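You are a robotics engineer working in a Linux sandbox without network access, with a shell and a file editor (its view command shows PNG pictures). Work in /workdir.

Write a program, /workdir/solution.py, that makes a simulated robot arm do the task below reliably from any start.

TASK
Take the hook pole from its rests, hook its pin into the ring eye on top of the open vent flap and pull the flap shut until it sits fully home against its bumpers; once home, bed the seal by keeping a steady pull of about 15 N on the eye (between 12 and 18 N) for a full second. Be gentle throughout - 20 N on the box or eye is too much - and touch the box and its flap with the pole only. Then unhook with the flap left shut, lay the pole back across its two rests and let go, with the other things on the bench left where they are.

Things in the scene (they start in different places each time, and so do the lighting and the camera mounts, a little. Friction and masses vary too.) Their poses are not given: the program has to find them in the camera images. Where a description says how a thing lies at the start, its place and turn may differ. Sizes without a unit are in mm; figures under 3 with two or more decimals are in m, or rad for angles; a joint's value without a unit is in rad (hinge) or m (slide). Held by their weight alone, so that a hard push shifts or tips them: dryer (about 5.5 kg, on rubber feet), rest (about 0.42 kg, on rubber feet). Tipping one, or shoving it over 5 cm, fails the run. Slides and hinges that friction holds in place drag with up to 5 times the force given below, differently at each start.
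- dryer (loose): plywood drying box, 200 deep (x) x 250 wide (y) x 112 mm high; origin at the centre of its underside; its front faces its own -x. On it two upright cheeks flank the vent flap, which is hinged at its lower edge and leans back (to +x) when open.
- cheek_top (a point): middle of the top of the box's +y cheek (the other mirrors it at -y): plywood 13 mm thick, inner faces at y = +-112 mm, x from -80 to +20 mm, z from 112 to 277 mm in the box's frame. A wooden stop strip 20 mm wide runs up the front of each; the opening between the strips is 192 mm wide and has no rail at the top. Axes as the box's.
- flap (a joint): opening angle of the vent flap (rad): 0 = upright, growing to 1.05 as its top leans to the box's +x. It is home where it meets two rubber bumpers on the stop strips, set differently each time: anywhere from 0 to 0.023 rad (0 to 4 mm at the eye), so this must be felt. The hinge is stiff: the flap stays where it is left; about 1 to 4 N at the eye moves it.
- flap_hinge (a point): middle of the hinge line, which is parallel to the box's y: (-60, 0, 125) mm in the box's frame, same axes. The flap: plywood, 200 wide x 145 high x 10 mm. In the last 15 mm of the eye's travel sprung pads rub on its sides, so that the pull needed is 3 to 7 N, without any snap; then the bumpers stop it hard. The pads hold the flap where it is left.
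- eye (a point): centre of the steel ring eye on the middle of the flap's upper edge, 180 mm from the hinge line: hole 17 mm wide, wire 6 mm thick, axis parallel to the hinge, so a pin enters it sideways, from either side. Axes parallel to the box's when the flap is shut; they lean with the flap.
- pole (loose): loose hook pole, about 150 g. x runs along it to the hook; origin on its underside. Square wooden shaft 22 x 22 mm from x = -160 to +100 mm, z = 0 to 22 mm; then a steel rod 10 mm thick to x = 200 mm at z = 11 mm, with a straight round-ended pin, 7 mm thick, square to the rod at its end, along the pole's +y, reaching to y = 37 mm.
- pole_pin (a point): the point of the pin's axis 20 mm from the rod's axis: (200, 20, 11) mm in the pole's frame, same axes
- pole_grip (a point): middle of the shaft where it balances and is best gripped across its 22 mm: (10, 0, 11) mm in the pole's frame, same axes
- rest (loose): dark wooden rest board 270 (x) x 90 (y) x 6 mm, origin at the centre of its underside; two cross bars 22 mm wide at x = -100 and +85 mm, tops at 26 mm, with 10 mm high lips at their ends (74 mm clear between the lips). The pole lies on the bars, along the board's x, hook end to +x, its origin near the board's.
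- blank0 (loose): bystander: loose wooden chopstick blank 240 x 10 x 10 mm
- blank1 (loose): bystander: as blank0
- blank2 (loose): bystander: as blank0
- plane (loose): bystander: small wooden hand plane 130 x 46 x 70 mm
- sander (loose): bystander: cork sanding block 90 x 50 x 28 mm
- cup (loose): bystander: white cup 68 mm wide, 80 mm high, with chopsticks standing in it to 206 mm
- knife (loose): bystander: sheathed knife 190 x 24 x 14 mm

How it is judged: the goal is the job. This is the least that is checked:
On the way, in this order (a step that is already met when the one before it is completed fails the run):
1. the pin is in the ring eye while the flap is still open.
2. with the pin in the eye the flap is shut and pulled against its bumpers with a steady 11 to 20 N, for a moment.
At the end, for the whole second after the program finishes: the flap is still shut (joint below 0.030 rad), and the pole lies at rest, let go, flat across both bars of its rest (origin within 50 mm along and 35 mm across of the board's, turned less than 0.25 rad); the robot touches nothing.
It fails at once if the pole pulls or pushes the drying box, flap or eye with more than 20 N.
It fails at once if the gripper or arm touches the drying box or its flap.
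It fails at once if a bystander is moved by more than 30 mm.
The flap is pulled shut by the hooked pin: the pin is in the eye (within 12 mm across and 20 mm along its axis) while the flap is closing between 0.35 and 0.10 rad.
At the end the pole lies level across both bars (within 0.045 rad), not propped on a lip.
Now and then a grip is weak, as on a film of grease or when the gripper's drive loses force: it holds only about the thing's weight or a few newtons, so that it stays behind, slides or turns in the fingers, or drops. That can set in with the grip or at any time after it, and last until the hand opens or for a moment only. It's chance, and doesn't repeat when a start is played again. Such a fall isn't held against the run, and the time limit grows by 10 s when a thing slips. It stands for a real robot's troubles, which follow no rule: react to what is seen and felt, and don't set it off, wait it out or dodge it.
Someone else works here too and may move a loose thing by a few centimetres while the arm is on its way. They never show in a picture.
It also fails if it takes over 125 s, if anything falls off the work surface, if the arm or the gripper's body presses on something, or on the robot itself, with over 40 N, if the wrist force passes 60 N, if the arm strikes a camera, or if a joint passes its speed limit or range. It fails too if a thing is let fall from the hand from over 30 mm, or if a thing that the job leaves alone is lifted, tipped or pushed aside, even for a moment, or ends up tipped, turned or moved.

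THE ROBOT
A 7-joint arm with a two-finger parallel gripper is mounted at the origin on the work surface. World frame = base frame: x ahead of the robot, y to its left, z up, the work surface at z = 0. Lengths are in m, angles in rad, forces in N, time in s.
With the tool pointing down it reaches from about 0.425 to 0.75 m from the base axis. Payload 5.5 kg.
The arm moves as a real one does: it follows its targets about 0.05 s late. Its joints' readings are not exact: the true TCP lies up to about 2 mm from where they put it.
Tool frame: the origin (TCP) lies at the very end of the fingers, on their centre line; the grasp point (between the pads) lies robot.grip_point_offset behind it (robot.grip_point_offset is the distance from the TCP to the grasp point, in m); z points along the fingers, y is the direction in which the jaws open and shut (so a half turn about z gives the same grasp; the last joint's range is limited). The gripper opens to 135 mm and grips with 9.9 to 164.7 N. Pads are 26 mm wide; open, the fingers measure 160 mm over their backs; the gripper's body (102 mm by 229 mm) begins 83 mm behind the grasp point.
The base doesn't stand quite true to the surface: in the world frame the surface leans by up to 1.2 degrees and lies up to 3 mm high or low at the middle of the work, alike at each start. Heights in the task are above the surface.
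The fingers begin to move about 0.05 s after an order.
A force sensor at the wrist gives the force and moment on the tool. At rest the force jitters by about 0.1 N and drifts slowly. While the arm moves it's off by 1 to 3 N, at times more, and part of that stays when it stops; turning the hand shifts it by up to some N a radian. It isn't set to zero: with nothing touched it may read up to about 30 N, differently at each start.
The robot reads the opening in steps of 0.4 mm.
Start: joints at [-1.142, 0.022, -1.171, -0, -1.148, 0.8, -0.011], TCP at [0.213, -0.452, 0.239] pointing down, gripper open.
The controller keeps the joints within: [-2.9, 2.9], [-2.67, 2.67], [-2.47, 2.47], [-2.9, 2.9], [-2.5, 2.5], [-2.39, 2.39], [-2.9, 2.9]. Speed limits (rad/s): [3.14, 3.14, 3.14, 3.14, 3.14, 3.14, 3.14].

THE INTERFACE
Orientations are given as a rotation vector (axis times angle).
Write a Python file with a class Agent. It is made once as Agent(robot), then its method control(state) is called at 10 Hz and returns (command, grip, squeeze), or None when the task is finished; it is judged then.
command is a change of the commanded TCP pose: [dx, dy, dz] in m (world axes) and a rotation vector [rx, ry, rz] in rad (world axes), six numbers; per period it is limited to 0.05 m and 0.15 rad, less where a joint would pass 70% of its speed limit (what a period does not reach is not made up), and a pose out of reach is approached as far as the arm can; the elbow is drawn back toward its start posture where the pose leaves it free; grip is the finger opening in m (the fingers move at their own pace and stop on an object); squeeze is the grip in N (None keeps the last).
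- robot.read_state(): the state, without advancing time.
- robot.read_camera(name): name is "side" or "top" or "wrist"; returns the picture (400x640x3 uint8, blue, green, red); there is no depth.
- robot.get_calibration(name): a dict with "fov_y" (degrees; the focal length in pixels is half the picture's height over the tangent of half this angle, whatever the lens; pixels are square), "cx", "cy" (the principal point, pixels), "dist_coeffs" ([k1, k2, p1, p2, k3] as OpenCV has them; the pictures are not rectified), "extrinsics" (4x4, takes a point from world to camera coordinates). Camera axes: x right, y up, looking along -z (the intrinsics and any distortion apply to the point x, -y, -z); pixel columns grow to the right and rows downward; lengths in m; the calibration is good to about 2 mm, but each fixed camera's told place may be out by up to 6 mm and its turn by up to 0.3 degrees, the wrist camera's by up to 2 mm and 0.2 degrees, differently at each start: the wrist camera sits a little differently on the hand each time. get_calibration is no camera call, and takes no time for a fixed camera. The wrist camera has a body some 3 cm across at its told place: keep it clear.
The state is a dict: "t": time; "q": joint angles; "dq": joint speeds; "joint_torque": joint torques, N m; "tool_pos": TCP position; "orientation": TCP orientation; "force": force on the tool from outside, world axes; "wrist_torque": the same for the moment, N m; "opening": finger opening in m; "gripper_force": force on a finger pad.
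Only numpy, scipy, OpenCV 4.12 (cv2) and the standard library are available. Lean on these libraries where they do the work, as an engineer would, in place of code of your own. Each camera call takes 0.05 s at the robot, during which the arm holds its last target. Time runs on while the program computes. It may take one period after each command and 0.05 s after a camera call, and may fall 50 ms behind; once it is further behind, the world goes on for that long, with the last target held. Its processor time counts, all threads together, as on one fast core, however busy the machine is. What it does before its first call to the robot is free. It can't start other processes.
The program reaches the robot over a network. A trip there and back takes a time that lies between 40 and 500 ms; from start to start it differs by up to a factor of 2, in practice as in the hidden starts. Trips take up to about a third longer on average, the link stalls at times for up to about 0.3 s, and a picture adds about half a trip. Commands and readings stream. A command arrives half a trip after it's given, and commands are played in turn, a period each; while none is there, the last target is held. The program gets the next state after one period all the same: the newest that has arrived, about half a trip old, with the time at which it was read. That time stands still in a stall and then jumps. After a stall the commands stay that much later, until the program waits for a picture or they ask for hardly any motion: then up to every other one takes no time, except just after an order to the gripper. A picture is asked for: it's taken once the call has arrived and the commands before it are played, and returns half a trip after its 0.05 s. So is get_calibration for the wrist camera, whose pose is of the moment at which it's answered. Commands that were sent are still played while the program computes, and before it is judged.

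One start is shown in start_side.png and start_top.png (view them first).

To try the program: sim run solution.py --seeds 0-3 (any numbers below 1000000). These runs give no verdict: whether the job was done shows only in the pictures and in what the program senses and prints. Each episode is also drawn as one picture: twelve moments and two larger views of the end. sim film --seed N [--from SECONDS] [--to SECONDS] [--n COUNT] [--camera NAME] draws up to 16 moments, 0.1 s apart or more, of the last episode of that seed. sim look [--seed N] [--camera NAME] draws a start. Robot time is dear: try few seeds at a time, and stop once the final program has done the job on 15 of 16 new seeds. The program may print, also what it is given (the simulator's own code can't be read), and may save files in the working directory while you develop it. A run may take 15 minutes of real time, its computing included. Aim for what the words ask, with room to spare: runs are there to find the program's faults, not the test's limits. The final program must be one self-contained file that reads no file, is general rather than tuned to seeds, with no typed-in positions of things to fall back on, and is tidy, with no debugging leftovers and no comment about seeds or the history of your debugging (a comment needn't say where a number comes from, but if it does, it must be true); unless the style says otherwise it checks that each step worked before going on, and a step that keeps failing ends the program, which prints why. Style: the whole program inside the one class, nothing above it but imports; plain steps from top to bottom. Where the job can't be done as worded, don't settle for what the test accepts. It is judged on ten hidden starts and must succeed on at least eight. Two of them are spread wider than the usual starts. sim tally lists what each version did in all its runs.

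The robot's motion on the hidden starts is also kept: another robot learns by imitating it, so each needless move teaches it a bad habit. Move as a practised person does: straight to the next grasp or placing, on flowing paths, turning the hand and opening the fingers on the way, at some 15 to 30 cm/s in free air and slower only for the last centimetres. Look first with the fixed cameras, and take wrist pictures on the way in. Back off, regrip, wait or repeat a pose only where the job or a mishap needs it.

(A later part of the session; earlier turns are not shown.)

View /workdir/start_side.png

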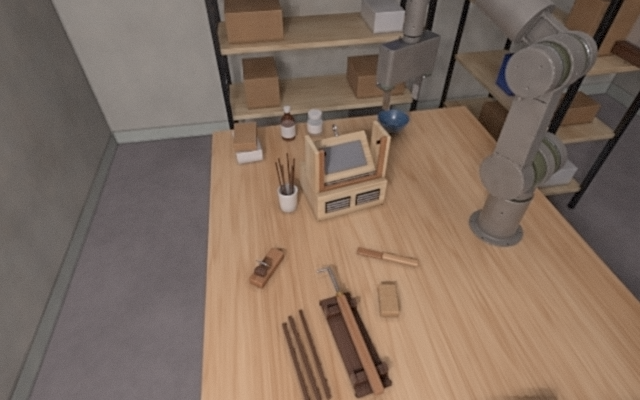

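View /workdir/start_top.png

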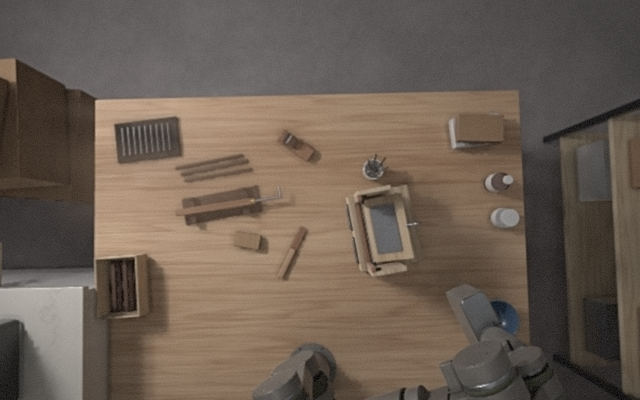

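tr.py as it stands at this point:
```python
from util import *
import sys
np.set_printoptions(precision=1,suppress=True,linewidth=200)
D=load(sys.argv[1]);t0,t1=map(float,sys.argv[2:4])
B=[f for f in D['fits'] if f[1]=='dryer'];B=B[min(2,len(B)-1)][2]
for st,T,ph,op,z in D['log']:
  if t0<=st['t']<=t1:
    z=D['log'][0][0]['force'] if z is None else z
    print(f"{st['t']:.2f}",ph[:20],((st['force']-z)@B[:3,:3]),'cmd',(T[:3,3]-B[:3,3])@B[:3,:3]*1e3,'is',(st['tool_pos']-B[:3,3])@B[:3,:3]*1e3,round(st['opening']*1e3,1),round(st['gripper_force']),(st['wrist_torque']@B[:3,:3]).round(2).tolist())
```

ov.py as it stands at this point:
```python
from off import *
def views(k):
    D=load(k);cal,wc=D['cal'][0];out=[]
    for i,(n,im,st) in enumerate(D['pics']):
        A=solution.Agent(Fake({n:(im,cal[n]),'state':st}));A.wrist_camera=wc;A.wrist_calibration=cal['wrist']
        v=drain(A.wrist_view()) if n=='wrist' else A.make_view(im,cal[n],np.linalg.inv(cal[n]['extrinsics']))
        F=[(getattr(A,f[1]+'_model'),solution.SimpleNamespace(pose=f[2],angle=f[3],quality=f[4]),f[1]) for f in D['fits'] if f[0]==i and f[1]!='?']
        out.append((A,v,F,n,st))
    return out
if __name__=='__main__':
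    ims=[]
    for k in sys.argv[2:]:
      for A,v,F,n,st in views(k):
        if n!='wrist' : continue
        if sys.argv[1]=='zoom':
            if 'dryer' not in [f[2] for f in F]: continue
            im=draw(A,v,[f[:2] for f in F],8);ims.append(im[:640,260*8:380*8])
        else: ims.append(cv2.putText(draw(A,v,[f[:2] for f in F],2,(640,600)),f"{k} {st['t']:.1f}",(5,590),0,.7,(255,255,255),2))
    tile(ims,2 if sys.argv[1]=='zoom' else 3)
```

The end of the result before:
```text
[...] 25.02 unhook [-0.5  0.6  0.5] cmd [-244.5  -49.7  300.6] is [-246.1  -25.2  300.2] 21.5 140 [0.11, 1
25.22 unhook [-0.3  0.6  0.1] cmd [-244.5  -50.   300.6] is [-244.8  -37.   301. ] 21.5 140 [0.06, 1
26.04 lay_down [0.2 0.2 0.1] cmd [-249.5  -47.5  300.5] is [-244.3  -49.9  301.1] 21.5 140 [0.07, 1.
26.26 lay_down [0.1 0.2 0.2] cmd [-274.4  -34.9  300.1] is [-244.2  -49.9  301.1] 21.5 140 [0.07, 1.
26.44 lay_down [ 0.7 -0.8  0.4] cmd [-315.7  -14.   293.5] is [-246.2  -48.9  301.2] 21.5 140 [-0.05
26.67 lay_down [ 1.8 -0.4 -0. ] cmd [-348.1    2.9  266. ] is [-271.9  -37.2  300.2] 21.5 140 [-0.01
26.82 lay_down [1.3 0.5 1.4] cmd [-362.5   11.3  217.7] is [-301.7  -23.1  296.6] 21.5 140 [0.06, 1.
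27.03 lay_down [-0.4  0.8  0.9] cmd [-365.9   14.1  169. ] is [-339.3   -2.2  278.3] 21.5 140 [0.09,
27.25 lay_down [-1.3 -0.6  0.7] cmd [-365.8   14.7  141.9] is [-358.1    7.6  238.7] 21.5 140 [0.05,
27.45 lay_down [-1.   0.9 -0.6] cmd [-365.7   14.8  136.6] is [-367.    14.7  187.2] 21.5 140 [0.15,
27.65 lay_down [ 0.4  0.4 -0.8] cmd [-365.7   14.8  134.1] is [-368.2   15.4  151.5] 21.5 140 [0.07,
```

```bash
cd /workdir; sed -i "s/Fake({n:(im,cal\[n\]),'state':st})/Fake({'wrist':(im,cal['wrist']),'state':st})/" ov.py; sed -i "s/if Rr and first is None: .*/pass/" bundle.py; python3 bundle.py 0 1 2 3; python3 ov.py all 1 2; python3 tr.py 1 8 12 | cut -c1-60 | head -12;  python3 tr.py 1 27.5 34.5 | cut -c1-90
```

View /workdir/z.png

```text
0 x 1 98.2 +- 0.1
0 y 1 122.8 +- 0.1
0 z 0 3.3 +- 0.7
1 x 0 -80.0 +- 0.2
1 x 1 18.2 +- 0.2
1 y 1 123.3 +- 0.1
1 y 0 111.7 +- 0.2
1 z 1 275.1 +- 0.3
3 x 0 -80.0 +- 0.2
3 x 1 -69.2 +- 0.2
3 y 0 95.8 +- 0.1
5 x 0 -78.3 +- 0.1
8 z 1 273.3 +- 0.2
8 x 1 -54.6 +- 0.4
8 y 1 98.2 +- 0.2
9 x 0 -66.4 +- 0.2
9 y 1 74.6 +- 0.1
9 z 0 154.5 +- 0.2
9 z 1 244.7 +- 0.2
ring dz -3.124153842744181 0.22354843864216925 match 0.6864755091378468
[ 468.59 -228.48    4.27] [-0.12 -0.58] {0: np.float64(0.826)} [-0.67 -0.03  1.5  -0.37  0.78  2.71]
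[ 467.74 -227.87    3.98] [ 0.13 -0.52] {0: np.float64(0.828), 1: np.float64(0.053), 2: np.float64(0.005)} [-0.03  0.46  1.85 -0.27  0.73  0.88]
[ 409.44 -159.3     3.88] [ 0.2  -0.52] {0: np.float64(0.747), 1: np.float64(0.712), 2: np.float64(-0.01)} [-0.02 -0.    1.15  0.17 -0.27  0.13]
[ 617.25 -119.16    3.93] [ 0.66 -0.23] {0: np.float64(0.652), 1: np.float64(0.615), 2: np.float64(-0.002)} [ 0.01  0.21  1.56 -0.7   1.62  1.27]
[ 484.32 -205.02    4.82] [ 0.05 -0.48] {0: np.float64(0.568), 1: np.float64(0.534), 2: np.float64(-0.015)} [-0.    0.32  1.37 -0.37  0.65  0.54]
REST
0 y 1 45.3 +- 0.2
1 y 1 44.9 +- 0.2
2 x 1 95.9 +- 0.5
ring dz 0.0 3.16069770620507 match 0.829632748379155
[451.43 328.54   1.05] [-0.05  0.07] {0: np.float64(0.0)} [-0.24 -0.47  0.13  0.15  0.74  0.52]
POLE
0 y 1 14.5 +- 0.2
1 y 1 10.4 +- 0.2
0 x 1 88.3 +- 0.8
1 x 1 86.1 +- 0.9
ring dz 0.0 3.16069770620507 match 0.6157433953981438
[447.08 307.76  40.21] [0.01 0.03] {0: np.float64(0.0)} [-0.    0.   -0.    0.23  0.33  0.86]
8.00 take_pole [ 0.  -0.4  0.4] cmd [-329.7   -5.    29.8] i
8.10 take_pole [ 0.1 -0.3  0.4] cmd [-329.7   -5.    29.8] i
8.22 take_pole [ 0.1 -0.7 -0.5] cmd [-329.7   -5.    29.8] i
8.32 take_pole [-0.1 -0.6 -0.2] cmd [-329.7   -5.    29.8] i
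8.43 take_pole [ 0.1 -0.3 -0. ] cmd [-329.7   -5.    29.8] i
8.51 take_pole [ 0.2 -0.4 -0.3] cmd [-329.7   -5.    29.8] i
8.56 take_pole [ 0.1 -0.4 -0.2] cmd [-329.7   -5.    29.8] i
8.72 hook_eye [-0.6 -0.3  2.5] cmd [-329.7   -5.    30.3] is
8.80 hook_eye [-2.3  0.2  8.3] cmd [-329.8   -5.    32.8] is
8.89 hook_eye [-3.2  0.2 11. ] cmd [-329.8   -5.1   38.4] is
9.02 hook_eye [-4.   0.4 14.3] cmd [-329.9   -5.3   47.8] is
9.12 hook_eye [-4.7  0.6 17. ] cmd [-330.1   -5.5   60.8] is
27.50 unhook [14.   1.  -0.9] cmd [-248.   -19.5  299. ] is [-247.5  -18.7  301.6] 21.5 14
27.62 unhook [14.   0.9 -0.8] cmd [-246.5  -19.5  299. ] is [-247.5  -18.7  301.6] 21.5 14
27.71 unhook [14.   0.9 -0.8] cmd [-245.   -19.7  299. ] is [-247.5  -18.7  301.6] 21.5 14
27.80 unhook [14.   1.  -0.8] cmd [-243.8  -20.9  299. ] is [-247.5  -18.7  301.6] 21.5 14
27.92 unhook [14.   0.8 -0.8] cmd [-243.2  -24.3  299. ] is [-247.5  -18.7  301.6] 21.5 14
28.00 unhook [13.9  0.9 -0.9] cmd [-243.   -29.6  299. ] is [-247.5  -18.7  301.6] 21.5 14
28.09 unhook [10.9  1.1 -0.2] cmd [-243.   -35.6  299. ] is [-247.3  -18.9  301.2] 21.5 14
28.18 unhook [4.5 0.9 0.1] cmd [-243.   -41.6  299. ] is [-246.8  -19.3  300.9] 21.5 140 [
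28.30 unhook [0.6 0.  0.4] cmd [-243.   -46.7  299. ] is [-246.3  -18.9  300.7] 21.5 140 [
28.36 unhook [-0.4  0.5  0.4] cmd [-243.   -49.7  299. ] is [-245.4  -19.2  300.5] 21.5 14
28.48 unhook [ 0.1  1.2 -0.1] cmd [-243.   -50.5  299. ] is [-242.6  -23.4  300.4] 21.5 14
28.62 unhook [-0.1  0.3 -0.2] cmd [-243.   -50.5  299. ] is [-241.6  -31.8  300. ] 21.5 14
28.70 lay_down [0.1 0.7 0.2] cmd [-243.9  -50.1  299. ] is [-241.8  -37.2  299.9] 21.5 140
29.50 lay_down [-0.1 -0.1 -0. ] cmd [-248.   -48.1  299. ] is [-242.7  -50.4  299.6] 21.5 
29.59 lay_down [-0.  -0.1  0.1] cmd [-257.4  -43.3  299.1] is [-242.7  -50.4  299.6] 21.5 
29.69 lay_down [-0.  -0.2 -0.1] cmd [-272.4  -35.7  298.6] is [-242.7  -50.4  299.6] 21.5 
29.78 lay_down [-0.1 -0.2 -0. ] cmd [-290.8  -26.4  295.5] is [-242.7  -50.4  299.6] 21.5 
29.89 lay_down [ 1.1 -0.1 -0.2] cmd [-308.3  -17.4  287.3] is [-243.4  -50.7  299.6] 21.5 
30.00 lay_down [ 2.7 -1.   0.3] cmd [-321.3  -10.5  272.4] is [-247.3  -51.8  299.3] 21.5 
30.10 lay_down [ 1.8 -0.4 -0.7] cmd [-329.    -6.1  251.3] is [-258.3  -46.1  298.4] 21.5 
30.22 lay_down [-0.1 -0.6  0.2] cmd [-332.6   -3.6  225.8] is [-276.1  -35.7  297.7] 21.5 
30.27 lay_down [-2.9 -0.8  0.1] cmd [-333.9   -2.4  199.3] is [-286.1  -31.3  296.1] 21.5 
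30.38 lay_down [ 0.4 -0.7 -1. ] cmd [-334.2   -1.6  175.5] is [-304.3  -22.1  289.9] 21.5 
30.50 lay_down [-1.8 -0.4  1.8] cmd [-334.2   -1.2  157.3] is [-322.1  -11.5  275.5] 21.5 
30.60 lay_down [-1.7 -0.5  0.4] cmd [-334.1   -1.   145.9] is [-328.9   -5.3  255.9] 21.5 
30.63 lay_down [ 0.2 -0.1  1.2] cmd [-334.    -0.9  140.6] is [-329.8   -3.4  248.6] 21.5 
30.63 lay_down [ 0.2 -0.1  1.2] cmd [-334.    -0.9  139.1] is [-329.8   -3.4  248.6] 21.5 
30.91 lay_down [ 0.3  0.6 -6.8] cmd [-334.    -0.9  139. ] is [-334.4    0.3  180.8] 21.5 
31.02 lay_down [ 0.3 -0.1 -0.6] cmd [-334.    -0.9  139. ] is [-334.8   -0.3  177.9] 21.5 
31.08 lay_down [-1.1  0.3  4.2] cmd [-333.9   -0.8  136.5] is [-334.8   -0.2  177.7] 21.5 
31.98 lay_down [-0.1 -0.4 -0.3] cmd [-333.5   -0.5  127.5] is [-334.1   -0.3  139.1] 21.5 
32.11 lay_down [-0.1 -0.3 -0.3] cmd [-332.8   -0.1  112.1] is [-333.7   -0.6  139.2] 21.5 
32.23 lay_down [-0.2 -0.4 -0.2] cmd [-332.     0.5   94.1] is [-333.5   -0.7  139.2] 21.5 
32.33 lay_down [-0.  -0.5  0.2] cmd [-331.1    1.    76.2] is [-333.5   -0.7  138.9] 21.5 
32.43 lay_down [-0.2 -1.1  2.5] cmd [-330.5    1.5   60.5] is [-334.7    0.   137.1] 21.5 
32.47 lay_down [ 0.  -0.8  1.6] cmd [-330.     1.7   49.8] is [-334.3    0.1  135. ] 21.5 
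32.55 lay_down [-0.4 -0.7  1.9] cmd [-329.9    1.9   44. ] is [-332.6   -0.4  126. ] 21.5 
32.69 lay_down [ 0.1 -0.2  0. ] cmd [-329.9    2.    40. ] is [-330.7   -0.4  101.4] 21.5 
32.80 lay_down [ 0.1 -0.5  2.9] cmd [-329.8    2.    36. ] is [-330.5    0.    88.7] 21.5 
32.89 lay_down [-0.1 -0.8 -1. ] cmd [-329.8    2.1   32.7] is [-330.2    1.3   73.4] 21.5 
32.99 lay_down [ 0.2 -0.5 -1.5] cmd [-329.8    2.1   30.8] is [-329.8    1.4   58. ] 21.5 
33.12 lay_down [ 0.2 -0.7 -0.9] cmd [-329.7    2.1   30.2] is [-329.3    1.7   46.4] 21.5 
33.23 lay_down/let_go [ 0.4 -0.3 -0. ] cmd [-329.7    2.1   30.2] is [-329.4    2.1   41.8
33.33 lay_down/let_go [-0.4 -0.3 -0.1] cmd [-329.7    2.1   30.2] is [-329.5    2.3   38.4
33.42 lay_down/let_go [-0.1 -0.2 -0.3] cmd [-329.7    2.1   30.2] is [-329.6    2.3   35. 
33.52 lay_down/let_go [-0.  -0.7 -0.3] cmd [-329.7    2.1   30.2] is [-329.5    2.3   32. 
33.62 lay_down/let_go [-0.1 -0.6  0.1] cmd [-329.7    2.1   30.2] is [-329.5    2.3   30.9
33.70 lay_down/let_go [ 0.5 -0.4  2. ] cmd [-329.7    2.1   30.2] is [-329.7    2.5   30.7
33.82 lay_down/let_go [-0.  -0.4  1.7] cmd [-329.8    2.1   33. ] is [-329.8    2.6   30.5
33.92 lay_down/let_go [ 0.1 -0.4  1.6] cmd [-329.9    1.9   43. ] is [-330.     2.8   30.2
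34.02 lay_down/let_go [ 0.2 -0.1  1.6] cmd [-330.1    1.6   60.2] is [-330.1    2.9   30. 
34.12 lay_down/let_go [ 0.  -0.1  1.8] cmd [-330.3    1.2   80.2] is [-329.6    2.6   30. 
34.23 lay_down/let_go [ 0.1 -0.2  1.5] cmd [-330.5    0.8  100.2] is [-328.9    2.2   30. 
34.31 lay_down/let_go [-0.2  0.   1.4] cmd [-330.7    0.5  118.8] is [-328.3    1.8   30.1
34.42 lay_down/let_go [ 0.5 -0.7  0.5] cmd [-330.9    0.2  132.5] is [-328.5    1.8   32.9
34.47 lay_down/let_go [-0.5  0.5 -2.1] cmd [-330.9    0.1  138.8] is [-329.2    2.    36.6
```

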